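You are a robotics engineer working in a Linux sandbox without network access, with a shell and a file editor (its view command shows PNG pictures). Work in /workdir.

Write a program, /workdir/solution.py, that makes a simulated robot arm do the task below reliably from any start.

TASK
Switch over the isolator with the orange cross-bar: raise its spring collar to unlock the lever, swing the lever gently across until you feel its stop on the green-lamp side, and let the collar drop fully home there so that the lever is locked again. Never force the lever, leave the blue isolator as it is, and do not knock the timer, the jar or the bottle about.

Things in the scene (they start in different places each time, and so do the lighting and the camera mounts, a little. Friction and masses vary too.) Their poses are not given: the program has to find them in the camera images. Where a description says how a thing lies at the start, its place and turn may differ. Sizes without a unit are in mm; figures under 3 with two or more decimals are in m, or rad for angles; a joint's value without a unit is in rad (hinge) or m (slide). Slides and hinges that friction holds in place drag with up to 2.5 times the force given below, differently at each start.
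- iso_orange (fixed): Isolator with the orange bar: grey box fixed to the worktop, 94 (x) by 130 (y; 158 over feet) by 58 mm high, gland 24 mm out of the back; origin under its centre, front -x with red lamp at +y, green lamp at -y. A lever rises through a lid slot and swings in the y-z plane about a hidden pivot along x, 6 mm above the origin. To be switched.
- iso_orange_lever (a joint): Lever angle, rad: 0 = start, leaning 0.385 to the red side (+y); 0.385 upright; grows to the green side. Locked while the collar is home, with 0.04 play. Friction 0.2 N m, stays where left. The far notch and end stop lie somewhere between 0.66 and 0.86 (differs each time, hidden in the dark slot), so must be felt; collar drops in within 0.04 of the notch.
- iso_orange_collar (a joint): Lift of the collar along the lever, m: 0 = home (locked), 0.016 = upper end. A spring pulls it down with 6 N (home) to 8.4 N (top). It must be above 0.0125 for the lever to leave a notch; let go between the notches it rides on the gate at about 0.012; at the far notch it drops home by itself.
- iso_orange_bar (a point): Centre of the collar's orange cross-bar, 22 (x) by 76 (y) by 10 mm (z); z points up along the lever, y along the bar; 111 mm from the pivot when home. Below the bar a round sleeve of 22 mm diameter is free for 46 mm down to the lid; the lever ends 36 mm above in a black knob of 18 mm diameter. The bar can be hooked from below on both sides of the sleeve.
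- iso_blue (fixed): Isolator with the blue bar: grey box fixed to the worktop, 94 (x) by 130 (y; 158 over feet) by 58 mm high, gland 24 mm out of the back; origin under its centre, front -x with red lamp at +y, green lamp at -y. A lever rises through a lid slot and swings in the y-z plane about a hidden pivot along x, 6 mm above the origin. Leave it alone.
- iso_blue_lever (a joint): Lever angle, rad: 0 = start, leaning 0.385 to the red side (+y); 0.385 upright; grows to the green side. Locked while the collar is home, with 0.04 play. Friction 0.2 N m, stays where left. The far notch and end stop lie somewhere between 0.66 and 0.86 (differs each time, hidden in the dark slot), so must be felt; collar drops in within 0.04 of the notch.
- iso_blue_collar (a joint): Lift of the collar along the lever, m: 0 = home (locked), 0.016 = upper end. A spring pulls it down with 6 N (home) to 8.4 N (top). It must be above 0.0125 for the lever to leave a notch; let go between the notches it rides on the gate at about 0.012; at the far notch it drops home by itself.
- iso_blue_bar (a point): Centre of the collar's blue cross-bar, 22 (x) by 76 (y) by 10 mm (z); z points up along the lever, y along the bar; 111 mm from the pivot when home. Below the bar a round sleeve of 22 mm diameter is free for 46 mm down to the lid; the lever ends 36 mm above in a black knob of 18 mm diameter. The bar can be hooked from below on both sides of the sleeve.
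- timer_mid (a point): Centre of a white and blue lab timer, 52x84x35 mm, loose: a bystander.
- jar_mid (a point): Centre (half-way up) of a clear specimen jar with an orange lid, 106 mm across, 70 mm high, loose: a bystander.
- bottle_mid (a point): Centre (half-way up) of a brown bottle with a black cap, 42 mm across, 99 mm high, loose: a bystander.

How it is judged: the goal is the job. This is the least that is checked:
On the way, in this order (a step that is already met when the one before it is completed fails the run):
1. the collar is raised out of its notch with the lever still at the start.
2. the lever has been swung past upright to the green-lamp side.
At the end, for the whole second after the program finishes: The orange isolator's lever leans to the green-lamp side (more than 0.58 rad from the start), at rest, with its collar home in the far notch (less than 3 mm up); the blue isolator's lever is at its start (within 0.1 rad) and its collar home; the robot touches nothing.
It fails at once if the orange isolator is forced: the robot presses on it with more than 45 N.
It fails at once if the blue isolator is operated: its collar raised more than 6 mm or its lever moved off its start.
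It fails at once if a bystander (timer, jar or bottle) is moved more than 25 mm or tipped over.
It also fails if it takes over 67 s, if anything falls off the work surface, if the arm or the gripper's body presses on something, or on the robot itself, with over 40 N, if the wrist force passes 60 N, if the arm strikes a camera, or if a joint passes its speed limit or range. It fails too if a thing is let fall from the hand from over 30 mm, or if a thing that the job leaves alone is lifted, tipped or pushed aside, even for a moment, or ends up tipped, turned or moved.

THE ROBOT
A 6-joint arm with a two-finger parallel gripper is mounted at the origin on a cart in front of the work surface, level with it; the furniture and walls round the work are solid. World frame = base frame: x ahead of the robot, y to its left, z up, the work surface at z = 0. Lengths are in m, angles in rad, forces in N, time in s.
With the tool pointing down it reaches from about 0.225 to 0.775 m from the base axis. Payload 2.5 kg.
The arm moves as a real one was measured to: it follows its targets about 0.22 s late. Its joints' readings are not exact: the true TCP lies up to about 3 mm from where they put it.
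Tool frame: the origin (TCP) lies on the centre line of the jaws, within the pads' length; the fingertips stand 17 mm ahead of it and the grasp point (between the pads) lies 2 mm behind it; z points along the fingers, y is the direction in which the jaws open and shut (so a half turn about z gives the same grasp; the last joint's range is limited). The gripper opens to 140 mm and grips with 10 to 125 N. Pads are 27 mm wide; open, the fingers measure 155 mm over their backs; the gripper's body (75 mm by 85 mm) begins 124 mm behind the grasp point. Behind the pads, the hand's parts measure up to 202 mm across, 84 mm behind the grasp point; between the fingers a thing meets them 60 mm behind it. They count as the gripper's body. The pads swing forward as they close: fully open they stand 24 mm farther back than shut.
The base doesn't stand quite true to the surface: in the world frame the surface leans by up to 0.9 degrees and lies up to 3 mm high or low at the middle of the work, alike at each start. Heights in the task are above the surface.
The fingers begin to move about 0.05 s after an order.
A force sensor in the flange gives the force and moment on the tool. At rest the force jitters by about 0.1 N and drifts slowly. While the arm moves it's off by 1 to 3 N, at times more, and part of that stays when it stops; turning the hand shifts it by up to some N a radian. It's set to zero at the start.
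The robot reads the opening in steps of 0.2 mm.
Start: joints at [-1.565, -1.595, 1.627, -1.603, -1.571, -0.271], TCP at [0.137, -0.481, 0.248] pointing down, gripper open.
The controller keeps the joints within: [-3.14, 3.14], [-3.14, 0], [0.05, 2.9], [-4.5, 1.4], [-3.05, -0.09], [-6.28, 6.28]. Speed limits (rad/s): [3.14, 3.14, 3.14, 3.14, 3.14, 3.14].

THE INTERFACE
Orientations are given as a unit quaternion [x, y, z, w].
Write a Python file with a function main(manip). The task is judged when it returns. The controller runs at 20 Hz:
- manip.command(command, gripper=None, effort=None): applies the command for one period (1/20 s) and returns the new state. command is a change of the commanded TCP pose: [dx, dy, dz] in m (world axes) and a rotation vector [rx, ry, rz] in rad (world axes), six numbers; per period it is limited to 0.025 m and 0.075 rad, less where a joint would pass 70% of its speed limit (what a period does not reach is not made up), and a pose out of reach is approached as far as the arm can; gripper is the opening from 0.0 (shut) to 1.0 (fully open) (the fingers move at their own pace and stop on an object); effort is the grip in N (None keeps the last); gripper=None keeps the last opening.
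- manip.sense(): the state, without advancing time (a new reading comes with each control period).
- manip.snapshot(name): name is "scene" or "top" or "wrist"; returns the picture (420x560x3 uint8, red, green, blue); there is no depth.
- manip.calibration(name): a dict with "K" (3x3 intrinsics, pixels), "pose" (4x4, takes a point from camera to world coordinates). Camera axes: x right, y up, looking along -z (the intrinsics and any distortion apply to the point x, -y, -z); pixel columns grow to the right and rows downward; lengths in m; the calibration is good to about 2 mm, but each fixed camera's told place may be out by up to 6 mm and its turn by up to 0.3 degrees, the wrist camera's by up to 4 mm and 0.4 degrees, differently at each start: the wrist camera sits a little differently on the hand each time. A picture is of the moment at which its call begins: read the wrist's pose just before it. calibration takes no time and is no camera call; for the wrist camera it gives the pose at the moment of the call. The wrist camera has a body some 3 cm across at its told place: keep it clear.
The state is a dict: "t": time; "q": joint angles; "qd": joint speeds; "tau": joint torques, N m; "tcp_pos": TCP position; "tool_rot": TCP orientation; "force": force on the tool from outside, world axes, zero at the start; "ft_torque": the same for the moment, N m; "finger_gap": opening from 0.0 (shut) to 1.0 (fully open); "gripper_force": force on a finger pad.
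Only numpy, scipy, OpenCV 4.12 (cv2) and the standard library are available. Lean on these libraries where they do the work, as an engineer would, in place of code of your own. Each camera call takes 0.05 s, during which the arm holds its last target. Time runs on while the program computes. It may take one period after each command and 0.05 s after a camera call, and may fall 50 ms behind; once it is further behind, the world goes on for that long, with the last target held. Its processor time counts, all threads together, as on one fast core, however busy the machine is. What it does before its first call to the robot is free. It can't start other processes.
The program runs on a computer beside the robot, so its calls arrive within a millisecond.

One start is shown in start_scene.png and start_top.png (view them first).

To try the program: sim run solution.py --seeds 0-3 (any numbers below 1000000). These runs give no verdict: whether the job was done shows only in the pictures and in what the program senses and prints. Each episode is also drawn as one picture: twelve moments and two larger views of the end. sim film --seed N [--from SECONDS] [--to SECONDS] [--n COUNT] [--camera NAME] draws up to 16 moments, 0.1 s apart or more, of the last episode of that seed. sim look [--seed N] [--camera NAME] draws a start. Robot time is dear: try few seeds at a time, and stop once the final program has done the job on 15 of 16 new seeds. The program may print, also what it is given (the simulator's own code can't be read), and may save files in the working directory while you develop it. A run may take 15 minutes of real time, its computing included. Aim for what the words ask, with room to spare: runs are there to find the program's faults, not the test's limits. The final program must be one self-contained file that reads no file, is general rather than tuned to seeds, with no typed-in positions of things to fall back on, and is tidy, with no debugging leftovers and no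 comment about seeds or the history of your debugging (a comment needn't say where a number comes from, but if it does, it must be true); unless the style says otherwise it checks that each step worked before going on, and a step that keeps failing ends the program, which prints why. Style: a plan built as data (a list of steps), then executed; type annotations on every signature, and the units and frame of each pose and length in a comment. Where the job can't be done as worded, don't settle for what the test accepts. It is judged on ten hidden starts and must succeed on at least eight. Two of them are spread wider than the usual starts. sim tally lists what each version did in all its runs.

```bash
cd /workdir; ls -la; sim --help; nproc; python3 -V
```

View /workdir/start_scene.png

View /workdir/start_top.png

```text
total 620
drwxr-xr-x  3 agent agent   4096 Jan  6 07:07 .
drwxr-xr-x 23 root  root    4096 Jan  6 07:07 ..
drwxr-xr-x  2 agent agent   4096 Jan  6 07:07 pics
-rw-r--r--  1 agent agent 326705 Jan  1  1970 start_scene.png
-rw-r--r--  1 agent agent 293113 Jan  1  1970 start_top.png
usage: sim [-h] {run,look,film,tally} ...

positional arguments:
  {run,look,film,tally}

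options:
  -h, --help            show this help message and exit
4
Python 3.13.15
```

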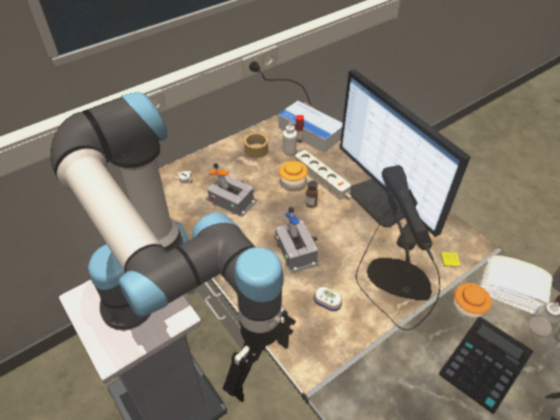

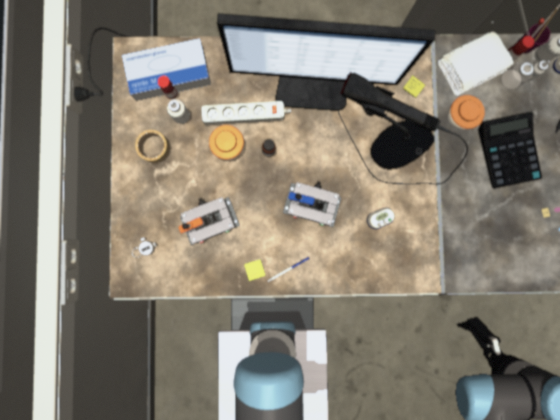

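```bash
cd /workdir; for c in run look film tally; do sim $c --help; done; for s in 0 1 2 3 4 5; do sim look --seed $s --camera top; done; sim look --seed 0 --camera wrist; ls pics
```

```text
usage: sim run [-h] [--seeds SEEDS] [--film] program

positional arguments:
  program

options:
  -h, --help     show this help message and exit
  --seeds SEEDS
  --film
usage: sim look [-h] [--seed SEED] [--camera CAMERA]

options:
  -h, --help       show this help message and exit
  --seed SEED
  --camera CAMERA
usage: sim film [-h] [--seed SEED] [--from START] [--to STOP] [--n N]
                [--camera CAMERA]

options:
  -h, --help       show this help message and exit
  --seed SEED
  --from START
  --to STOP
  --n N
  --camera CAMERA
usage: sim tally [-h] [program]

positional arguments:
  program

options:
  -h, --help  show this help message and exit
picture: /workdir/pics/look_1.png
picture: /workdir/pics/look_2.png
picture: /workdir/pics/look_3.png
picture: /workdir/pics/look_4.png
picture: /workdir/pics/look_5.png
picture: /workdir/pics/look_6.png
picture: /workdir/pics/look_7.png
look_1.png
look_2.png
look_3.png
look_4.png
look_5.png
look_6.png
look_7.png
```

```bash
cd /workdir; python3 -c "
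import cv2,numpy as np
im=[cv2.imread(f'pics/look_{i}.png') for i in range(1,8)]
print([i.shape for i in im])
cv2.imwrite('m.png',np.vstack([np.hstack(im[:3]),np.hstack(im[3:6])]))"
```

View /workdir/m.png

View /workdir/pics/look_7.png

```text
[(420, 560, 3), (420, 560, 3), (420, 560, 3), (420, 560, 3), (420, 560, 3), (420, 560, 3), (420, 560, 3)]
```

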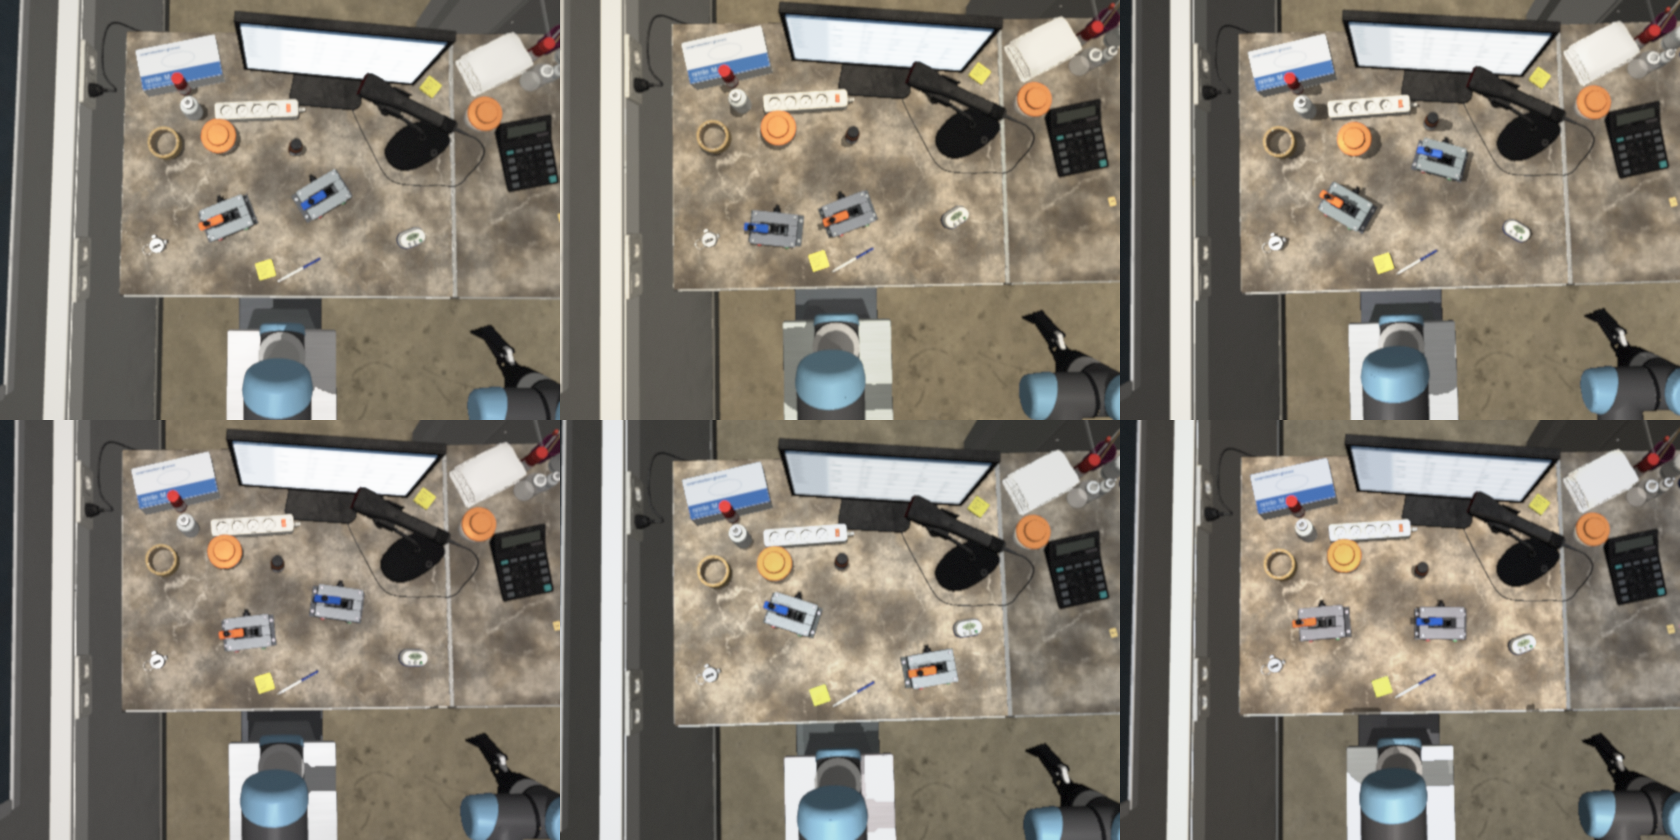

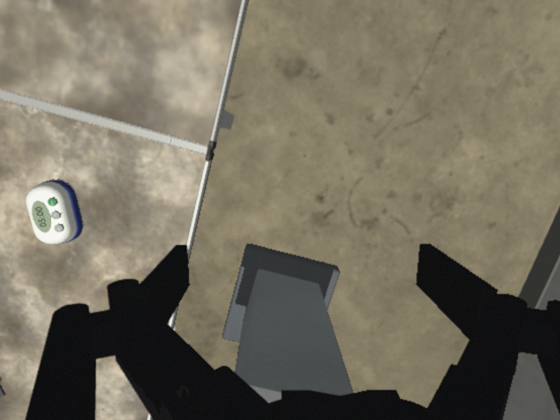

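```bash
cd /workdir; mkdir -p d; cat > p0.py <<'E'
import numpy as np, cv2, pickle, time
from scipy.spatial.transform import Rotation as R
def main(manip):
    np.set_printoptions(precision=4,suppress=True)
    s=manip.sense(); print(s)
    out={}
    for n in ['top','scene','wrist']:
        c=manip.calibration(n); print(n,c)
        out[n]=(manip.snapshot(n),c)
    T=np.eye(4);T[:3,:3]=R.from_quat(s['tool_rot']).as_matrix();T[:3,3]=s['tcp_pos']
    print(T); print(np.linalg.inv(T)@out['wrist'][1]['pose'])
    pickle.dump(out,open(f'd/p0_{time.time_ns()}.pkl','wb'))
E
sim run p0.py --seeds 0-1; ls d
```

```text
seed 0: ran (1.45 s)
  peaks (forces smoothed over 0.04 s; joint_speed as a share of its limit): {'wrist_N': 0.03, 'joint_speed': 0.0}
  printed:
    {'t': 0.0, 'q': array([-1.5653, -1.5945,  1.6272, -1.6035, -1.5708, -0.2713]), 'qd': array([ 0.0004, -0.0002, -0.0004, -0.0006, -0.0001,  0.0001]), 'tau': array([ -0.2437, -22.3182, -23.7187,  -2.6553,  -0.0163,   0.0032]), 'tcp_pos': array([ 0.1366, -0.481 ,  0.2482]), 'tool_rot': array([ 0.7979, -0.6028, -0.    ,  0.    ]), 'force': array([0., 0., 0.]), 'ft_torque': array([-0.    , -0.0006,  0.0003]), 'gripper_force': 0.0, 'finger_gap': 0.9997499999999999}
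    top {'K': array([[469.6049,   0.    , 277.444 ],
           [  0.    , 469.6049, 200.9975],
           [  0.    ,   0.    ,   1.    ]]), 'pose': array([[ 0.0027,  0.9975, -0.0703,  0.4367],
           [-1.    ,  0.0024, -0.004 ,  0.0097],
           [-0.0038,  0.0704,  0.9975,  1.4026],
           [ 0.    ,  0.    ,  0.    ,  1.    ]])}
    scene {'K': array([[492.5883,   0.    , 274.8118],
           [  0.    , 492.5883, 212.0926],
           [  0.    ,   0.    ,   1.    ]]), 'pose': array([[ 0.804 ,  0.4476, -0.3915, -0.0983],
           [-0.5943,  0.5817, -0.5553, -0.864 ],
           [-0.0208,  0.6791,  0.7337,  1.2142],
           [ 0.    ,  0.    ,  0.    ,  1.    ]])}
    wrist {'K': array([[344.0274,   0.    , 276.7893],
           [  0.    , 344.0274, 215.1232],
           [  0.    ,   0.    ,   1.    ]]), 'pose': array([[-0.9615,  0.268 ,  0.0602,  0.1721],
           [-0.2747, -0.9373, -0.2145, -0.5486],
           [-0.0011, -0.2227,  0.9749,  0.4555],
           [ 0.    ,  0.    ,  0.    ,  1.    ]])}
    [[ 0.2733 -0.9619 -0.      0.1366]
     [-0.9619 -0.2733 -0.     -0.481 ]
     [ 0.      0.     -1.      0.2482]
     [ 0.      0.      0.      1.    ]]
    [[ 0.0015  0.9749  0.2227  0.0747]
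     [ 1.     -0.0017  0.0007 -0.0157]
     [ 0.0011  0.2227 -0.9749 -0.2073]
     [ 0.      0.      0.      1.    ]]
seed 1: ran (1.45 s)
  peaks (forces smoothed over 0.04 s; joint_speed as a share of its limit): {'wrist_N': 0.03, 'joint_speed': 0.0}
  printed:
    {'t': 0.0, 'q': array([-1.5653, -1.5945,  1.6272, -1.6035, -1.5708, -0.2713]), 'qd': array([-0.0001,  0.0002, -0.0003, -0.0004,  0.0012,  0.0007]), 'tau': array([ -0.2419, -22.3287, -23.7147,  -2.6541,  -0.0075,   0.0074]), 'tcp_pos': array([ 0.1366, -0.481 ,  0.2482]), 'tool_rot': array([ 0.7979, -0.6028, -0.    ,  0.    ]), 'force': array([0., 0., 0.]), 'ft_torque': array([0.0065, 0.0044, 0.0025]), 'gripper_force': 0.0, 'finger_gap': 0.9997499999999999}
    top {'K': array([[469.6049,   0.    , 277.444 ],
           [  0.    , 469.6049, 200.9975],
           [  0.    ,   0.    ,   1.    ]]), 'pose': array([[-0.0193,  0.9988, -0.0458,  0.4365],
           [-0.9998, -0.0193,  0.0012, -0.0009],
           [ 0.0003,  0.0458,  0.999 ,  1.398 ],
           [ 0.    ,  0.    ,  0.    ,  1.    ]])}
    scene {'K': array([[492.5883,   0.    , 274.8118],
           [  0.    , 492.5883, 212.0926],
           [  0.    ,   0.    ,   1.    ]]), 'pose': array([[ 0.8095,  0.428 , -0.4019, -0.0822],
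           [-0.5871,  0.5905, -0.5537, -0.8456],
           [ 0.0003,  0.6842,  0.7293,  1.217 ],
           [ 0.    ,  0.    ,  0.    ,  1.    ]])}
    wrist {'K': array([[344.0274,   0.    , 276.7893],
           [  0.    , 344.0274, 215.1232],
           [  0.    ,   0.    ,   1.    ]]), 'pose': array([[-0.9615,  0.268 ,  0.0602,  0.1721],
           [-0.2747, -0.9373, -0.2145, -0.5486],
           [-0.0011, -0.2227,  0.9749,  0.4555],
           [ 0.    ,  0.    ,  0.    ,  1.    ]])}
    [[ 0.2733 -0.9619 -0.      0.1366]
     [-0.9619 -0.2733 -0.     -0.481 ]
     [ 0.      0.     -1.      0.2482]
     [ 0.      0.      0.      1.    ]]
    [[ 0.0015  0.9749  0.2227  0.0747]
     [ 1.     -0.0017  0.0007 -0.0157]
     [ 0.0011  0.2227 -0.9749 -0.2073]
     [ 0.      0.      0.      1.    ]]
2 run
p0_1799219294453935601.pkl
p0_1799219294613518712.pkl
```

```bash
cd /workdir; python3 -c "
import cv2,numpy as np
im=[cv2.imread(f'pics/look_{i}.png') for i in range(1,7)]
c=[(225,217),(285,213),(228,208),(246,212),(368,248),(200,202)]
t=[cv2.resize(i[y-45:y+45,x-50:x+50],None,fx=5,fy=5,interpolation=cv2.INTER_CUBIC) for i,(x,y) in zip(im,c)]
cv2.imwrite('m.png',np.vstack([np.hstack(t[:3]),np.hstack(t[3:6])]))
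import pickle,glob
d=pickle.load(open(sorted(glob.glob('d/p0*'))[0],'rb'))
cv2.imwrite('m2.png',cv2.resize(np.hstack([d['top'][0],d['scene'][0]])[:,:,::-1],None,fx=1.7,fy=1.7,interpolation=cv2.INTER_CUBIC))
"
```

View /workdir/m.png

View /workdir/m2.png

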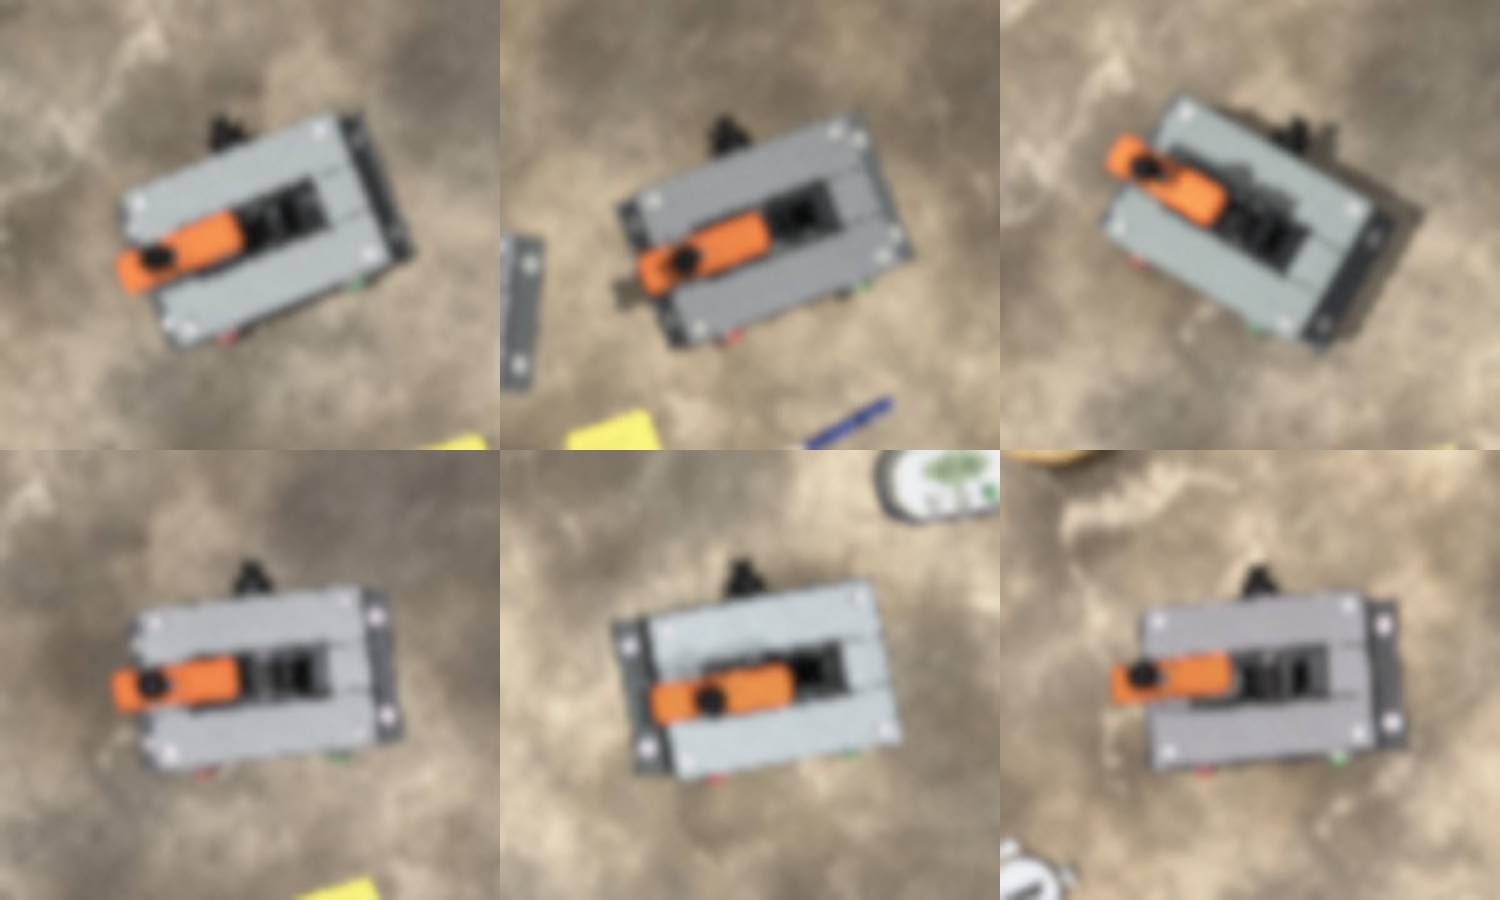

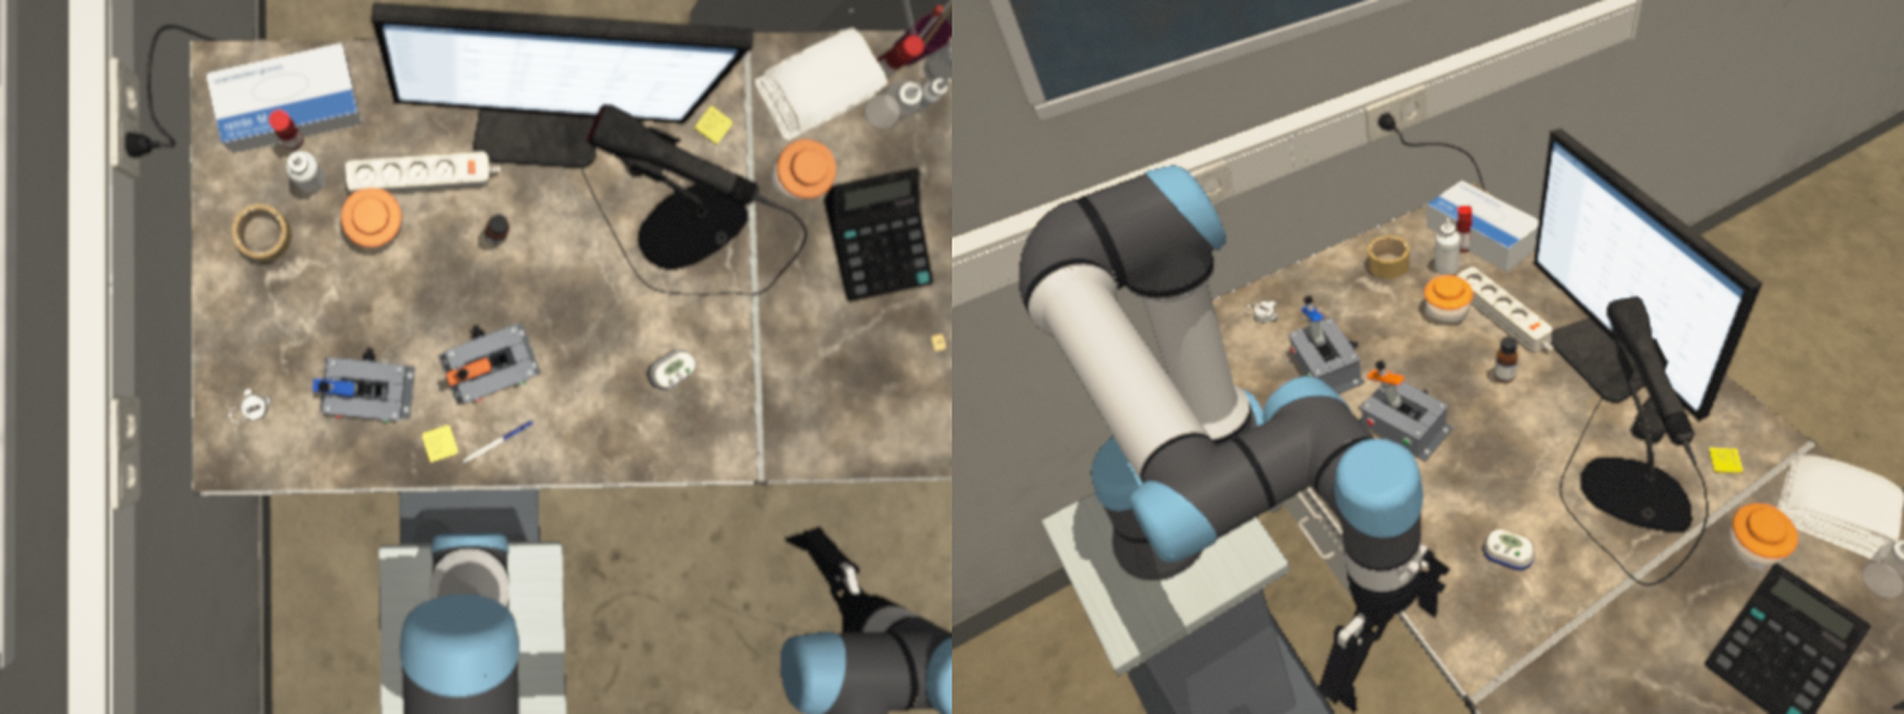

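```bash
cd /workdir; cat > t.py <<'E'
import pickle,glob,numpy as np
d=pickle.load(open(sorted(glob.glob('d/p0*'))[0],'rb'))
def ray(c,u,v):
    K=c['K'];P=c['pose'];r=P[:3,:3]@np.array([(u-K[0,2])/K[0,0],-(v-K[1,2])/K[1,1],-1]);return P[:3,3],r/np.linalg.norm(r)
for n,a,b in [('mic head',(605,125),(1625,305)),('mic tail',(748,190),(1682,435)),('mon TL',(377,10),(1555,133)),('mon TR',(750,38),(1755,288)),('knob',(461,374),(1380,366)),('spray',(283,122),(1465,212))]:
    A=np.zeros((3,3));B=np.zeros(3)
    for o,r in [ray(d['top'][1],a[0]/1.7,a[1]/1.7),ray(d['scene'][1],(b[0]-952)/1.7,b[1]/1.7)]:
        M=np.eye(3)-np.outer(r,r);A+=M;B+=M@o
    print(n,np.linalg.solve(A,B).round(3))
E
python3 t.py; rm pics/*; for s in $(seq 6 29); do sim look --seed $s --camera top; done | tail -1; ls pics | head -3
python3 -c "
import cv2,numpy as np,glob,re
f=sorted(glob.glob('pics/look_*'),key=lambda s:int(re.findall(r'\d+',s)[0]))
im=[cv2.imread(i)[70:320,100:480] for i in f]
cv2.imwrite('m.png',np.vstack([np.hstack(im[i:i+4]) for i in range(0,24,4)]))"
```

View /workdir/m.png

```text
mic head [ 0.807 -0.207  0.245]
mic tail [ 0.719 -0.432  0.189]
mon TL [0.921 0.112 0.376]
mon TR [ 0.879 -0.378  0.37 ]
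knob [0.448 0.013 0.13 ]
spray [0.865 0.297 0.11 ]
picture: /workdir/pics/look_31.png
look_10.png
look_11.png
look_12.png
```

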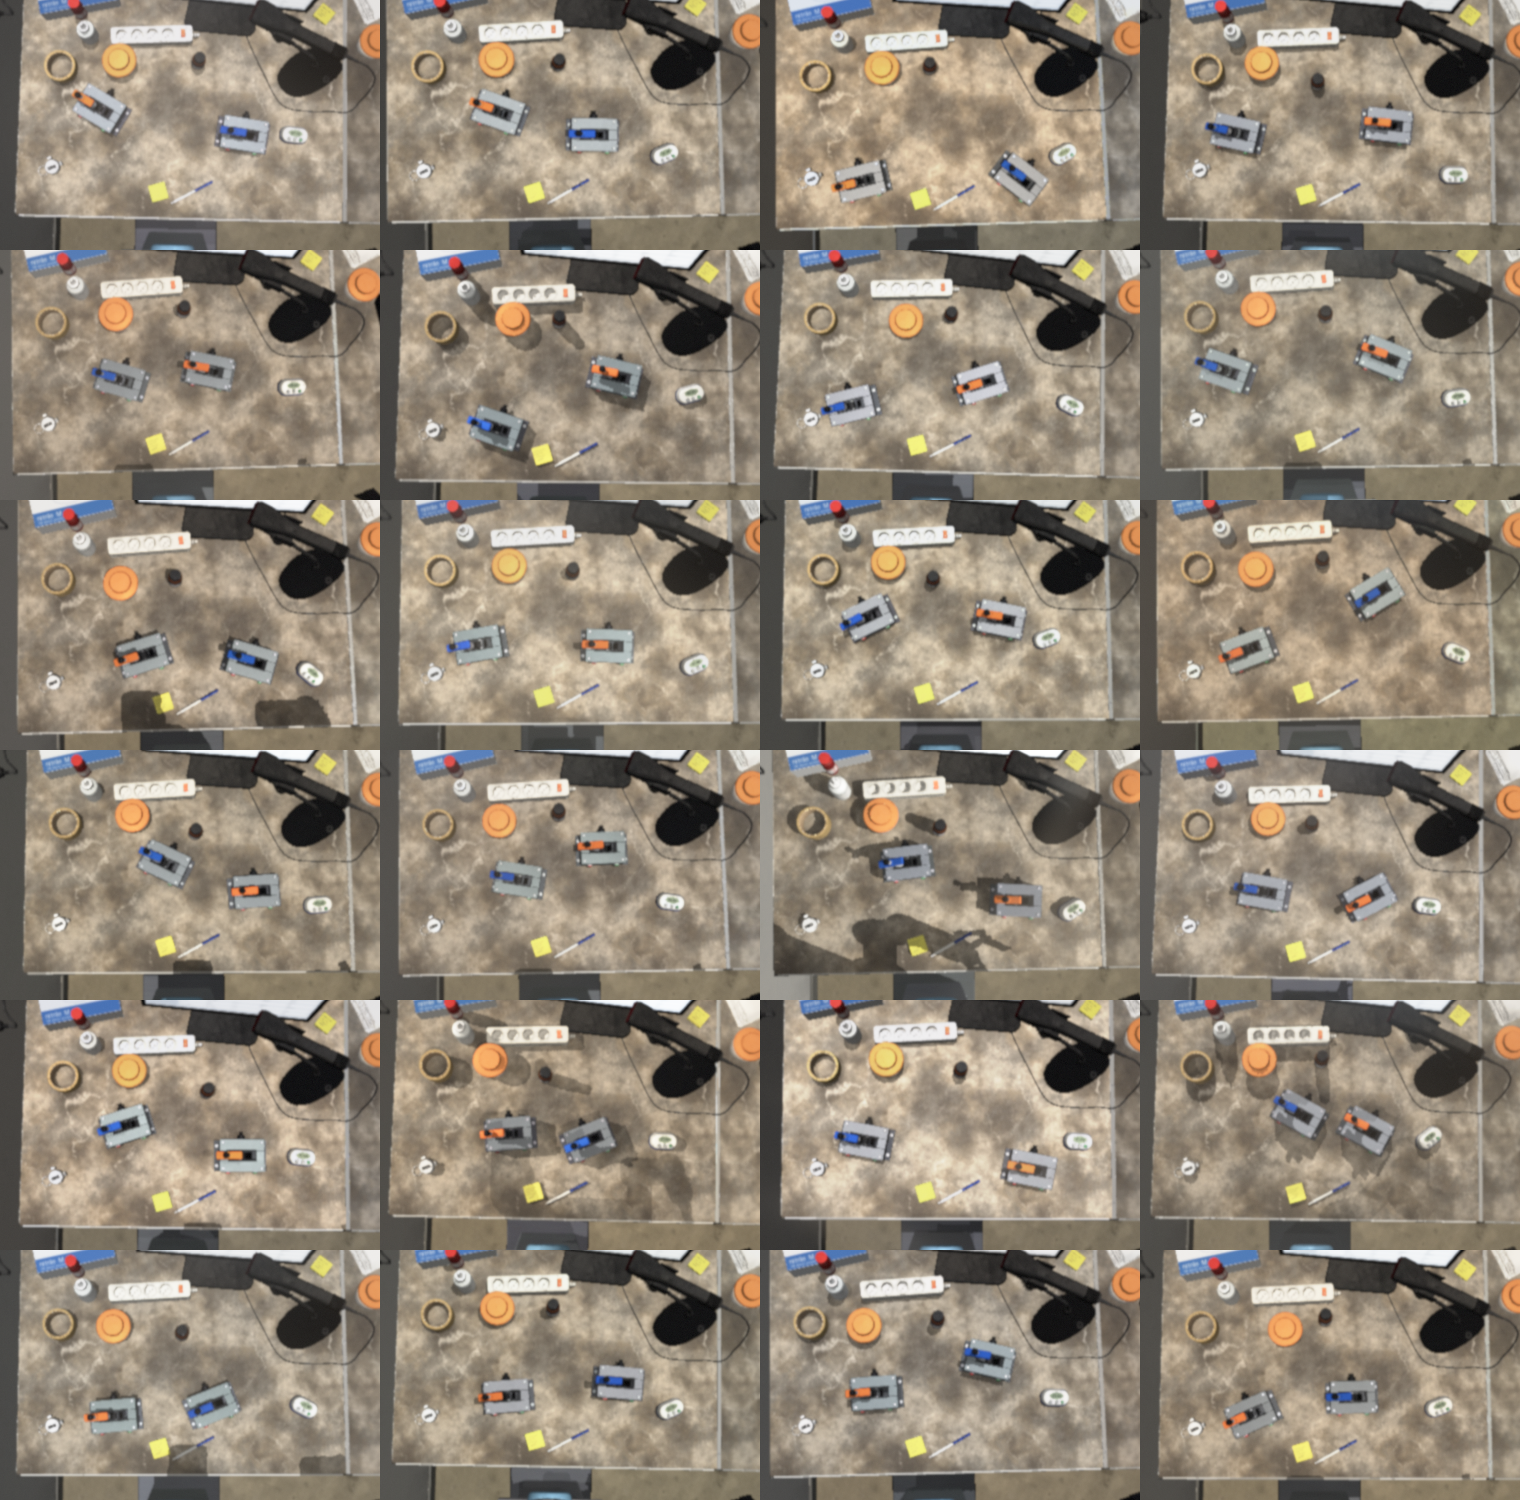

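```bash
cd /workdir; cat > p1.py <<'E'
import numpy as np, cv2, pickle, time
from scipy.spatial.transform import Rotation as R
def back(c,uv,z):
    K=c['K'];P=c['pose'];r=np.c_[(uv[:,0]-K[0,2])/K[0,0],-(uv[:,1]-K[1,2])/K[1,1],-np.ones(len(uv))]@P[:3,:3].T
    return P[:3,3]+r*((z-P[2,3])/r[:,2])[:,None]
def coarse(im,c):
    h=cv2.cvtColor(im,cv2.COLOR_RGB2HSV)
    m=cv2.inRange(h,(5,125,110),(22,255,255))
    m=cv2.morphologyEx(m,cv2.MORPH_CLOSE,cv2.getStructuringElement(cv2.MORPH_ELLIPSE,(11,11)))
    best=None
    for k in cv2.findContours(m,cv2.RETR_EXTERNAL,cv2.CHAIN_APPROX_NONE)[0]:
        w=back(c,k[:,0].astype(float),0.109)[:,:2].astype(np.float32)
        (x,y),(a,b),an=cv2.minAreaRect(w*1000)
        if a<b:a,b,an=b,a,an+90
        sc=abs(a-71)+2*abs(b-21)
        if best is None or sc<best[0]:best=(sc,x/1000,y/1000,np.radians((an%180)-90),a,b)
    return best
def main(manip):
    np.set_printoptions(precision=4,suppress=True)
    s=manip.sense()
    out=[]
    def snap(n):
        s=manip.sense();c=manip.calibration(n);out.append((n,manip.snapshot(n),c,s));return out[-1]
    _,im,c,_=snap('top');snap('scene')
    b=coarse(im,c);print(b)
    P=np.array(s['tcp_pos']);Q=R.from_quat(s['tool_rot'])
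    log=[]
    def go(p,q,T,g=None,hold=12):
        nonlocal P,Q
        p0=P.copy();q0=Q;rv=(q*Q.inv()).as_rotvec();n=int(T*20)
        for i in range(1,n+1+hold):
            u=min(i/n,1);u=u*u*(3-2*u)
            pn=p0+u*(p-p0);qn=R.from_rotvec(rv*u)*q0
            s=manip.command(np.r_[pn-P,(qn*Q.inv()).as_rotvec()],g);P=pn;Q=qn
            log.append((s,P,Q.as_quat()))
        print(round(s['t'],2),'err',s['tcp_pos']-P,(R.from_quat(s['tool_rot'])*Q.inv()).as_rotvec(),'F',s['force'],s['q'])
    down=lambda a:R.from_euler('z',a)*R.from_euler('x',np.pi)
    yaw=b[3]
    go(np.array([0.36,-0.3,0.27]),down(-1.4),1.2,hold=0)
    p=np.array([b[1],b[2],0.2])
    go(p+[0,0,.03],down(yaw-np.pi/2),1.8,hold=0);go(p,down(yaw-np.pi/2),.5);snap('wrist')
    go(p,down(yaw),1.8);snap('wrist')
    go(p,down(yaw+np.pi/2),1.8);snap('wrist')
    Y=R.from_euler('z',yaw);Ti=Y*R.from_euler('x',-0.385)
    bar=np.array([b[1],b[2],0.109])
    go(bar+Ti.apply([0,0,0.09]),Ti*down(np.pi/2),1.5);snap('wrist')
    go(bar+Ti.apply([0,0,0.09]),Ti*down(np.pi/2),1.,g=0.4);snap('wrist');snap('scene')
    print(manip.sense())
    pickle.dump((out,log),open(f'd/p1_{time.time_ns()}.pkl','wb'))
E
sim run p1.py --seeds 0-1; sim run p1.py --seeds 20;  python3 -c "
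import cv2,numpy as np,glob,pickle
rows=[]
for f in sorted(glob.glob('d/p1*')):
    o,l=pickle.load(open(f,'rb'));rows.append(np.hstack([o[i][1] for i in (2,3,4,6)]))
cv2.imwrite('m.png',np.vstack(rows)[:,:,::-1])"
```

View /workdir/m.png

```text
seed 0: ran (14.3 s)
  peaks (forces smoothed over 0.04 s; joint_speed as a share of its limit): {'wrist_N': 1.11, 'joint_speed': 0.4}
  printed:
    (4.782062530517578, 0.468874267578125, 0.19859954833984375, np.float64(0.3842722075089545), 70.39087677001953, 23.086469650268555)
    1.3 err [-0.0224 -0.0197 -0.0022] [-0.0001 -0.0002  0.0116] F [ 0.2936  0.25   -0.1917] [-1.0507 -1.681   1.6575 -1.5474 -1.5707  0.3377]
    3.1 err [-0.0045 -0.0257  0.0022] [ 0.0001  0.0001 -0.0103] F [-0.434   1.5999  0.1067] [ 0.0825 -1.6034  1.6766 -1.6438 -1.5707  1.2793]
    4.2 err [ 0.     -0.      0.0001] [-0.  0.  0.] F [-1.4293  0.6322  0.3275] [ 0.1344 -1.5613  1.7176 -1.7271 -1.5708  1.3209]
    6.65 err [0. 0. 0.] [-0.     -0.     -0.0005] F [-11.2778  -8.3436   0.0249] [ 0.1344 -1.5613  1.7178 -1.7273 -1.5708 -0.2494]
    9.1 err [0. 0. 0.] [-0.     -0.     -0.0005] F [ -2.9103 -18.4255   0.1606] [ 0.1344 -1.5613  1.7178 -1.7273 -1.5708 -1.8202]
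    11.25 err [ 0. -0. -0.] [0.0002 0.0001 0.    ] F [ -2.8008 -18.5948   2.8785] [ 0.4443 -1.4853  1.7134 -1.7746 -1.9549 -1.5061]
    12.9 err [0. 0. 0.] [ 0. -0.  0.] F [ -2.7265 -18.279    3.061 ] [ 0.4444 -1.4853  1.7134 -1.7746 -1.9551 -1.5059]
    {'t': 13.0, 'q': array([ 0.4444, -1.4852,  1.7134, -1.7746, -1.9551, -1.5059]), 'qd': array([ 0.0004,  0.0002,  0.0003,  0.    , -0.0003,  0.0009]), 'tau': array([  0.0962, -27.2918, -23.0572,  -2.5835,  -0.7297,  -0.0009]), 'tcp_pos': array([0.4562, 0.2299, 0.1924]), 'tool_rot': array([ 0.5487,  0.8138, -0.107 ,  0.1586]), 'force': array([ -2.7117, -18.5144,   2.7637]), 'ft_torque': array([0.0347, 0.3807, 0.0592]), 'gripper_force': 0.0, 'finger_gap': 0.3996785714285714}
seed 1: ran (14.3 s)
  peaks (forces smoothed over 0.04 s; joint_speed as a share of its limit): {'wrist_N': 1.12, 'joint_speed': 0.41}
  printed:
    (9.739006042480469, 0.4486090698242188, 0.004116939544677734, np.float64(0.3608308305674817), 74.86707305908203, 23.93596649169922)
    1.3 err [-0.0224 -0.0197 -0.0022] [-0.0001 -0.0002  0.0116] F [-0.2122  0.3997  1.3804] [-1.0507 -1.681   1.6575 -1.5474 -1.5707  0.3377]
    3.1 err [-0.0041 -0.0155  0.002 ] [ 0.0001  0.     -0.0093] F [ 0.1677  0.8631 -0.2411] [-0.3317 -1.7297  1.7903 -1.6313 -1.5707  0.8876]
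    4.2 err [-0.      0.      0.0001] [0. 0. 0.] F [0.3445 0.8487 0.1485] [-0.2941 -1.7117  1.8573 -1.7163 -1.5708  0.9158]
    6.65 err [ 0.  0. -0.] [-0.      0.     -0.0005] F [0.7879 9.8703 0.2237] [-0.2941 -1.7117  1.8574 -1.7165 -1.5708 -0.6545]
    9.1 err [ 0.  0. -0.] [ 0.     -0.     -0.0005] F [-8.176  10.1576  0.4163] [-0.2941 -1.7117  1.8574 -1.7165 -1.5708 -2.2253]
    11.25 err [ 0. -0.  0.] [0.0002 0.0001 0.    ] F [-7.7983 11.1093 -2.5539] [ 0.0417 -1.759   2.011  -1.9491 -1.9353 -1.9133]
    12.9 err [ 0. -0. -0.] [-0.  0.  0.] F [-7.6403 11.1105 -2.5212] [ 0.0419 -1.759   2.011  -1.9492 -1.9354 -1.9131]
    {'t': 13.0, 'q': array([ 0.0419, -1.759 ,  2.011 , -1.9492, -1.9354, -1.9131]), 'qd': array([ 0.0002, -0.0005,  0.0003, -0.0001, -0.001 , -0.0007]), 'tau': array([  0.0496, -14.9329, -23.1897,  -2.8327,  -0.6913,  -0.0016]), 'tcp_pos': array([0.4367, 0.0357, 0.1924]), 'tool_rot': array([ 0.5582,  0.8073, -0.1088,  0.1574]), 'force': array([-7.6527, 10.788 , -2.6285]), 'ft_torque': array([0.7621, 0.3391, 0.1155]), 'gripper_force': 0.0, 'finger_gap': 0.3996785714285714}
seed 0 drawn, picture: /workdir/pics/film_4_0.png
seed 1 drawn, picture: /workdir/pics/film_4_1.png
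2 run
seed 20: ran (14.3 s)
  peaks (forces smoothed over 0.04 s; joint_speed as a share of its limit): {'wrist_N': 1.13, 'joint_speed': 0.4}
  printed:
    (7.727996826171875, 0.457262451171875, -0.21464833068847655, np.float64(-0.02003003403264946), 75.94539642333984, 19.608699798583984)
    1.3 err [-0.0224 -0.0197 -0.0022] [-0.0001 -0.0002  0.0116] F [ 1.3055  0.4687 -0.108 ] [-1.0507 -1.681   1.6575 -1.5474 -1.5707  0.3377]
    3.1 err [-0.0049 -0.0043  0.002 ] [0.0001 0.     0.0098] F [1.9652 0.4044 0.9077] [-0.7207 -1.5861  1.6603 -1.6449 -1.5708  0.8603]
    4.2 err [0.     0.     0.0001] [0. 0. 0.] F [1.7561 0.1141 0.5794] [-0.7074 -1.5712  1.7276 -1.7272 -1.5708  0.8835]
    6.65 err [0. 0. 0.] [ 0.     -0.     -0.0005] F [-5.3912 -6.2278  0.8006] [-0.7074 -1.5712  1.7278 -1.7274 -1.5708 -0.6868]
    9.1 err [0. 0. 0.] [-0.     -0.     -0.0005] F [  1.1522 -14.0963   0.3768] [-0.7074 -1.5712  1.7278 -1.7274 -1.5708 -2.2576]
    11.25 err [ 0. -0.  0.] [0.0002 0.     0.    ] F [  0.3169 -12.3364   3.135 ] [-0.4186 -1.6452  1.9217 -2.0031 -1.9241 -1.9973]
    12.9 err [ 0. -0.  0.] [-0.  0. -0.] F [  0.2738 -12.3895   2.8939] [-0.4185 -1.6452  1.9217 -2.0032 -1.9242 -1.9972]
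    {'t': 13.0, 'q': array([-0.4185, -1.6452,  1.9217, -2.0032, -1.9242, -1.9972]), 'qd': array([-0.0001,  0.0003,  0.0005, -0.001 ,  0.0003, -0.0001]), 'tau': array([ -0.0692, -19.8614, -23.1095,  -2.8784,  -0.6783,   0.0052]), 'tcp_pos': array([ 0.4579, -0.1809,  0.1924]), 'tool_rot': array([ 0.701 ,  0.6871, -0.1366,  0.1339]), 'force': array([  0.4283, -12.4771,   2.7443]), 'ft_torque': array([ 0.6029, -0.0839, -0.2417]), 'gripper_force': 0.0, 'finger_gap': 0.3996785714285714}
seed 20 drawn, picture: /workdir/pics/film_5_20.png
1 run
```

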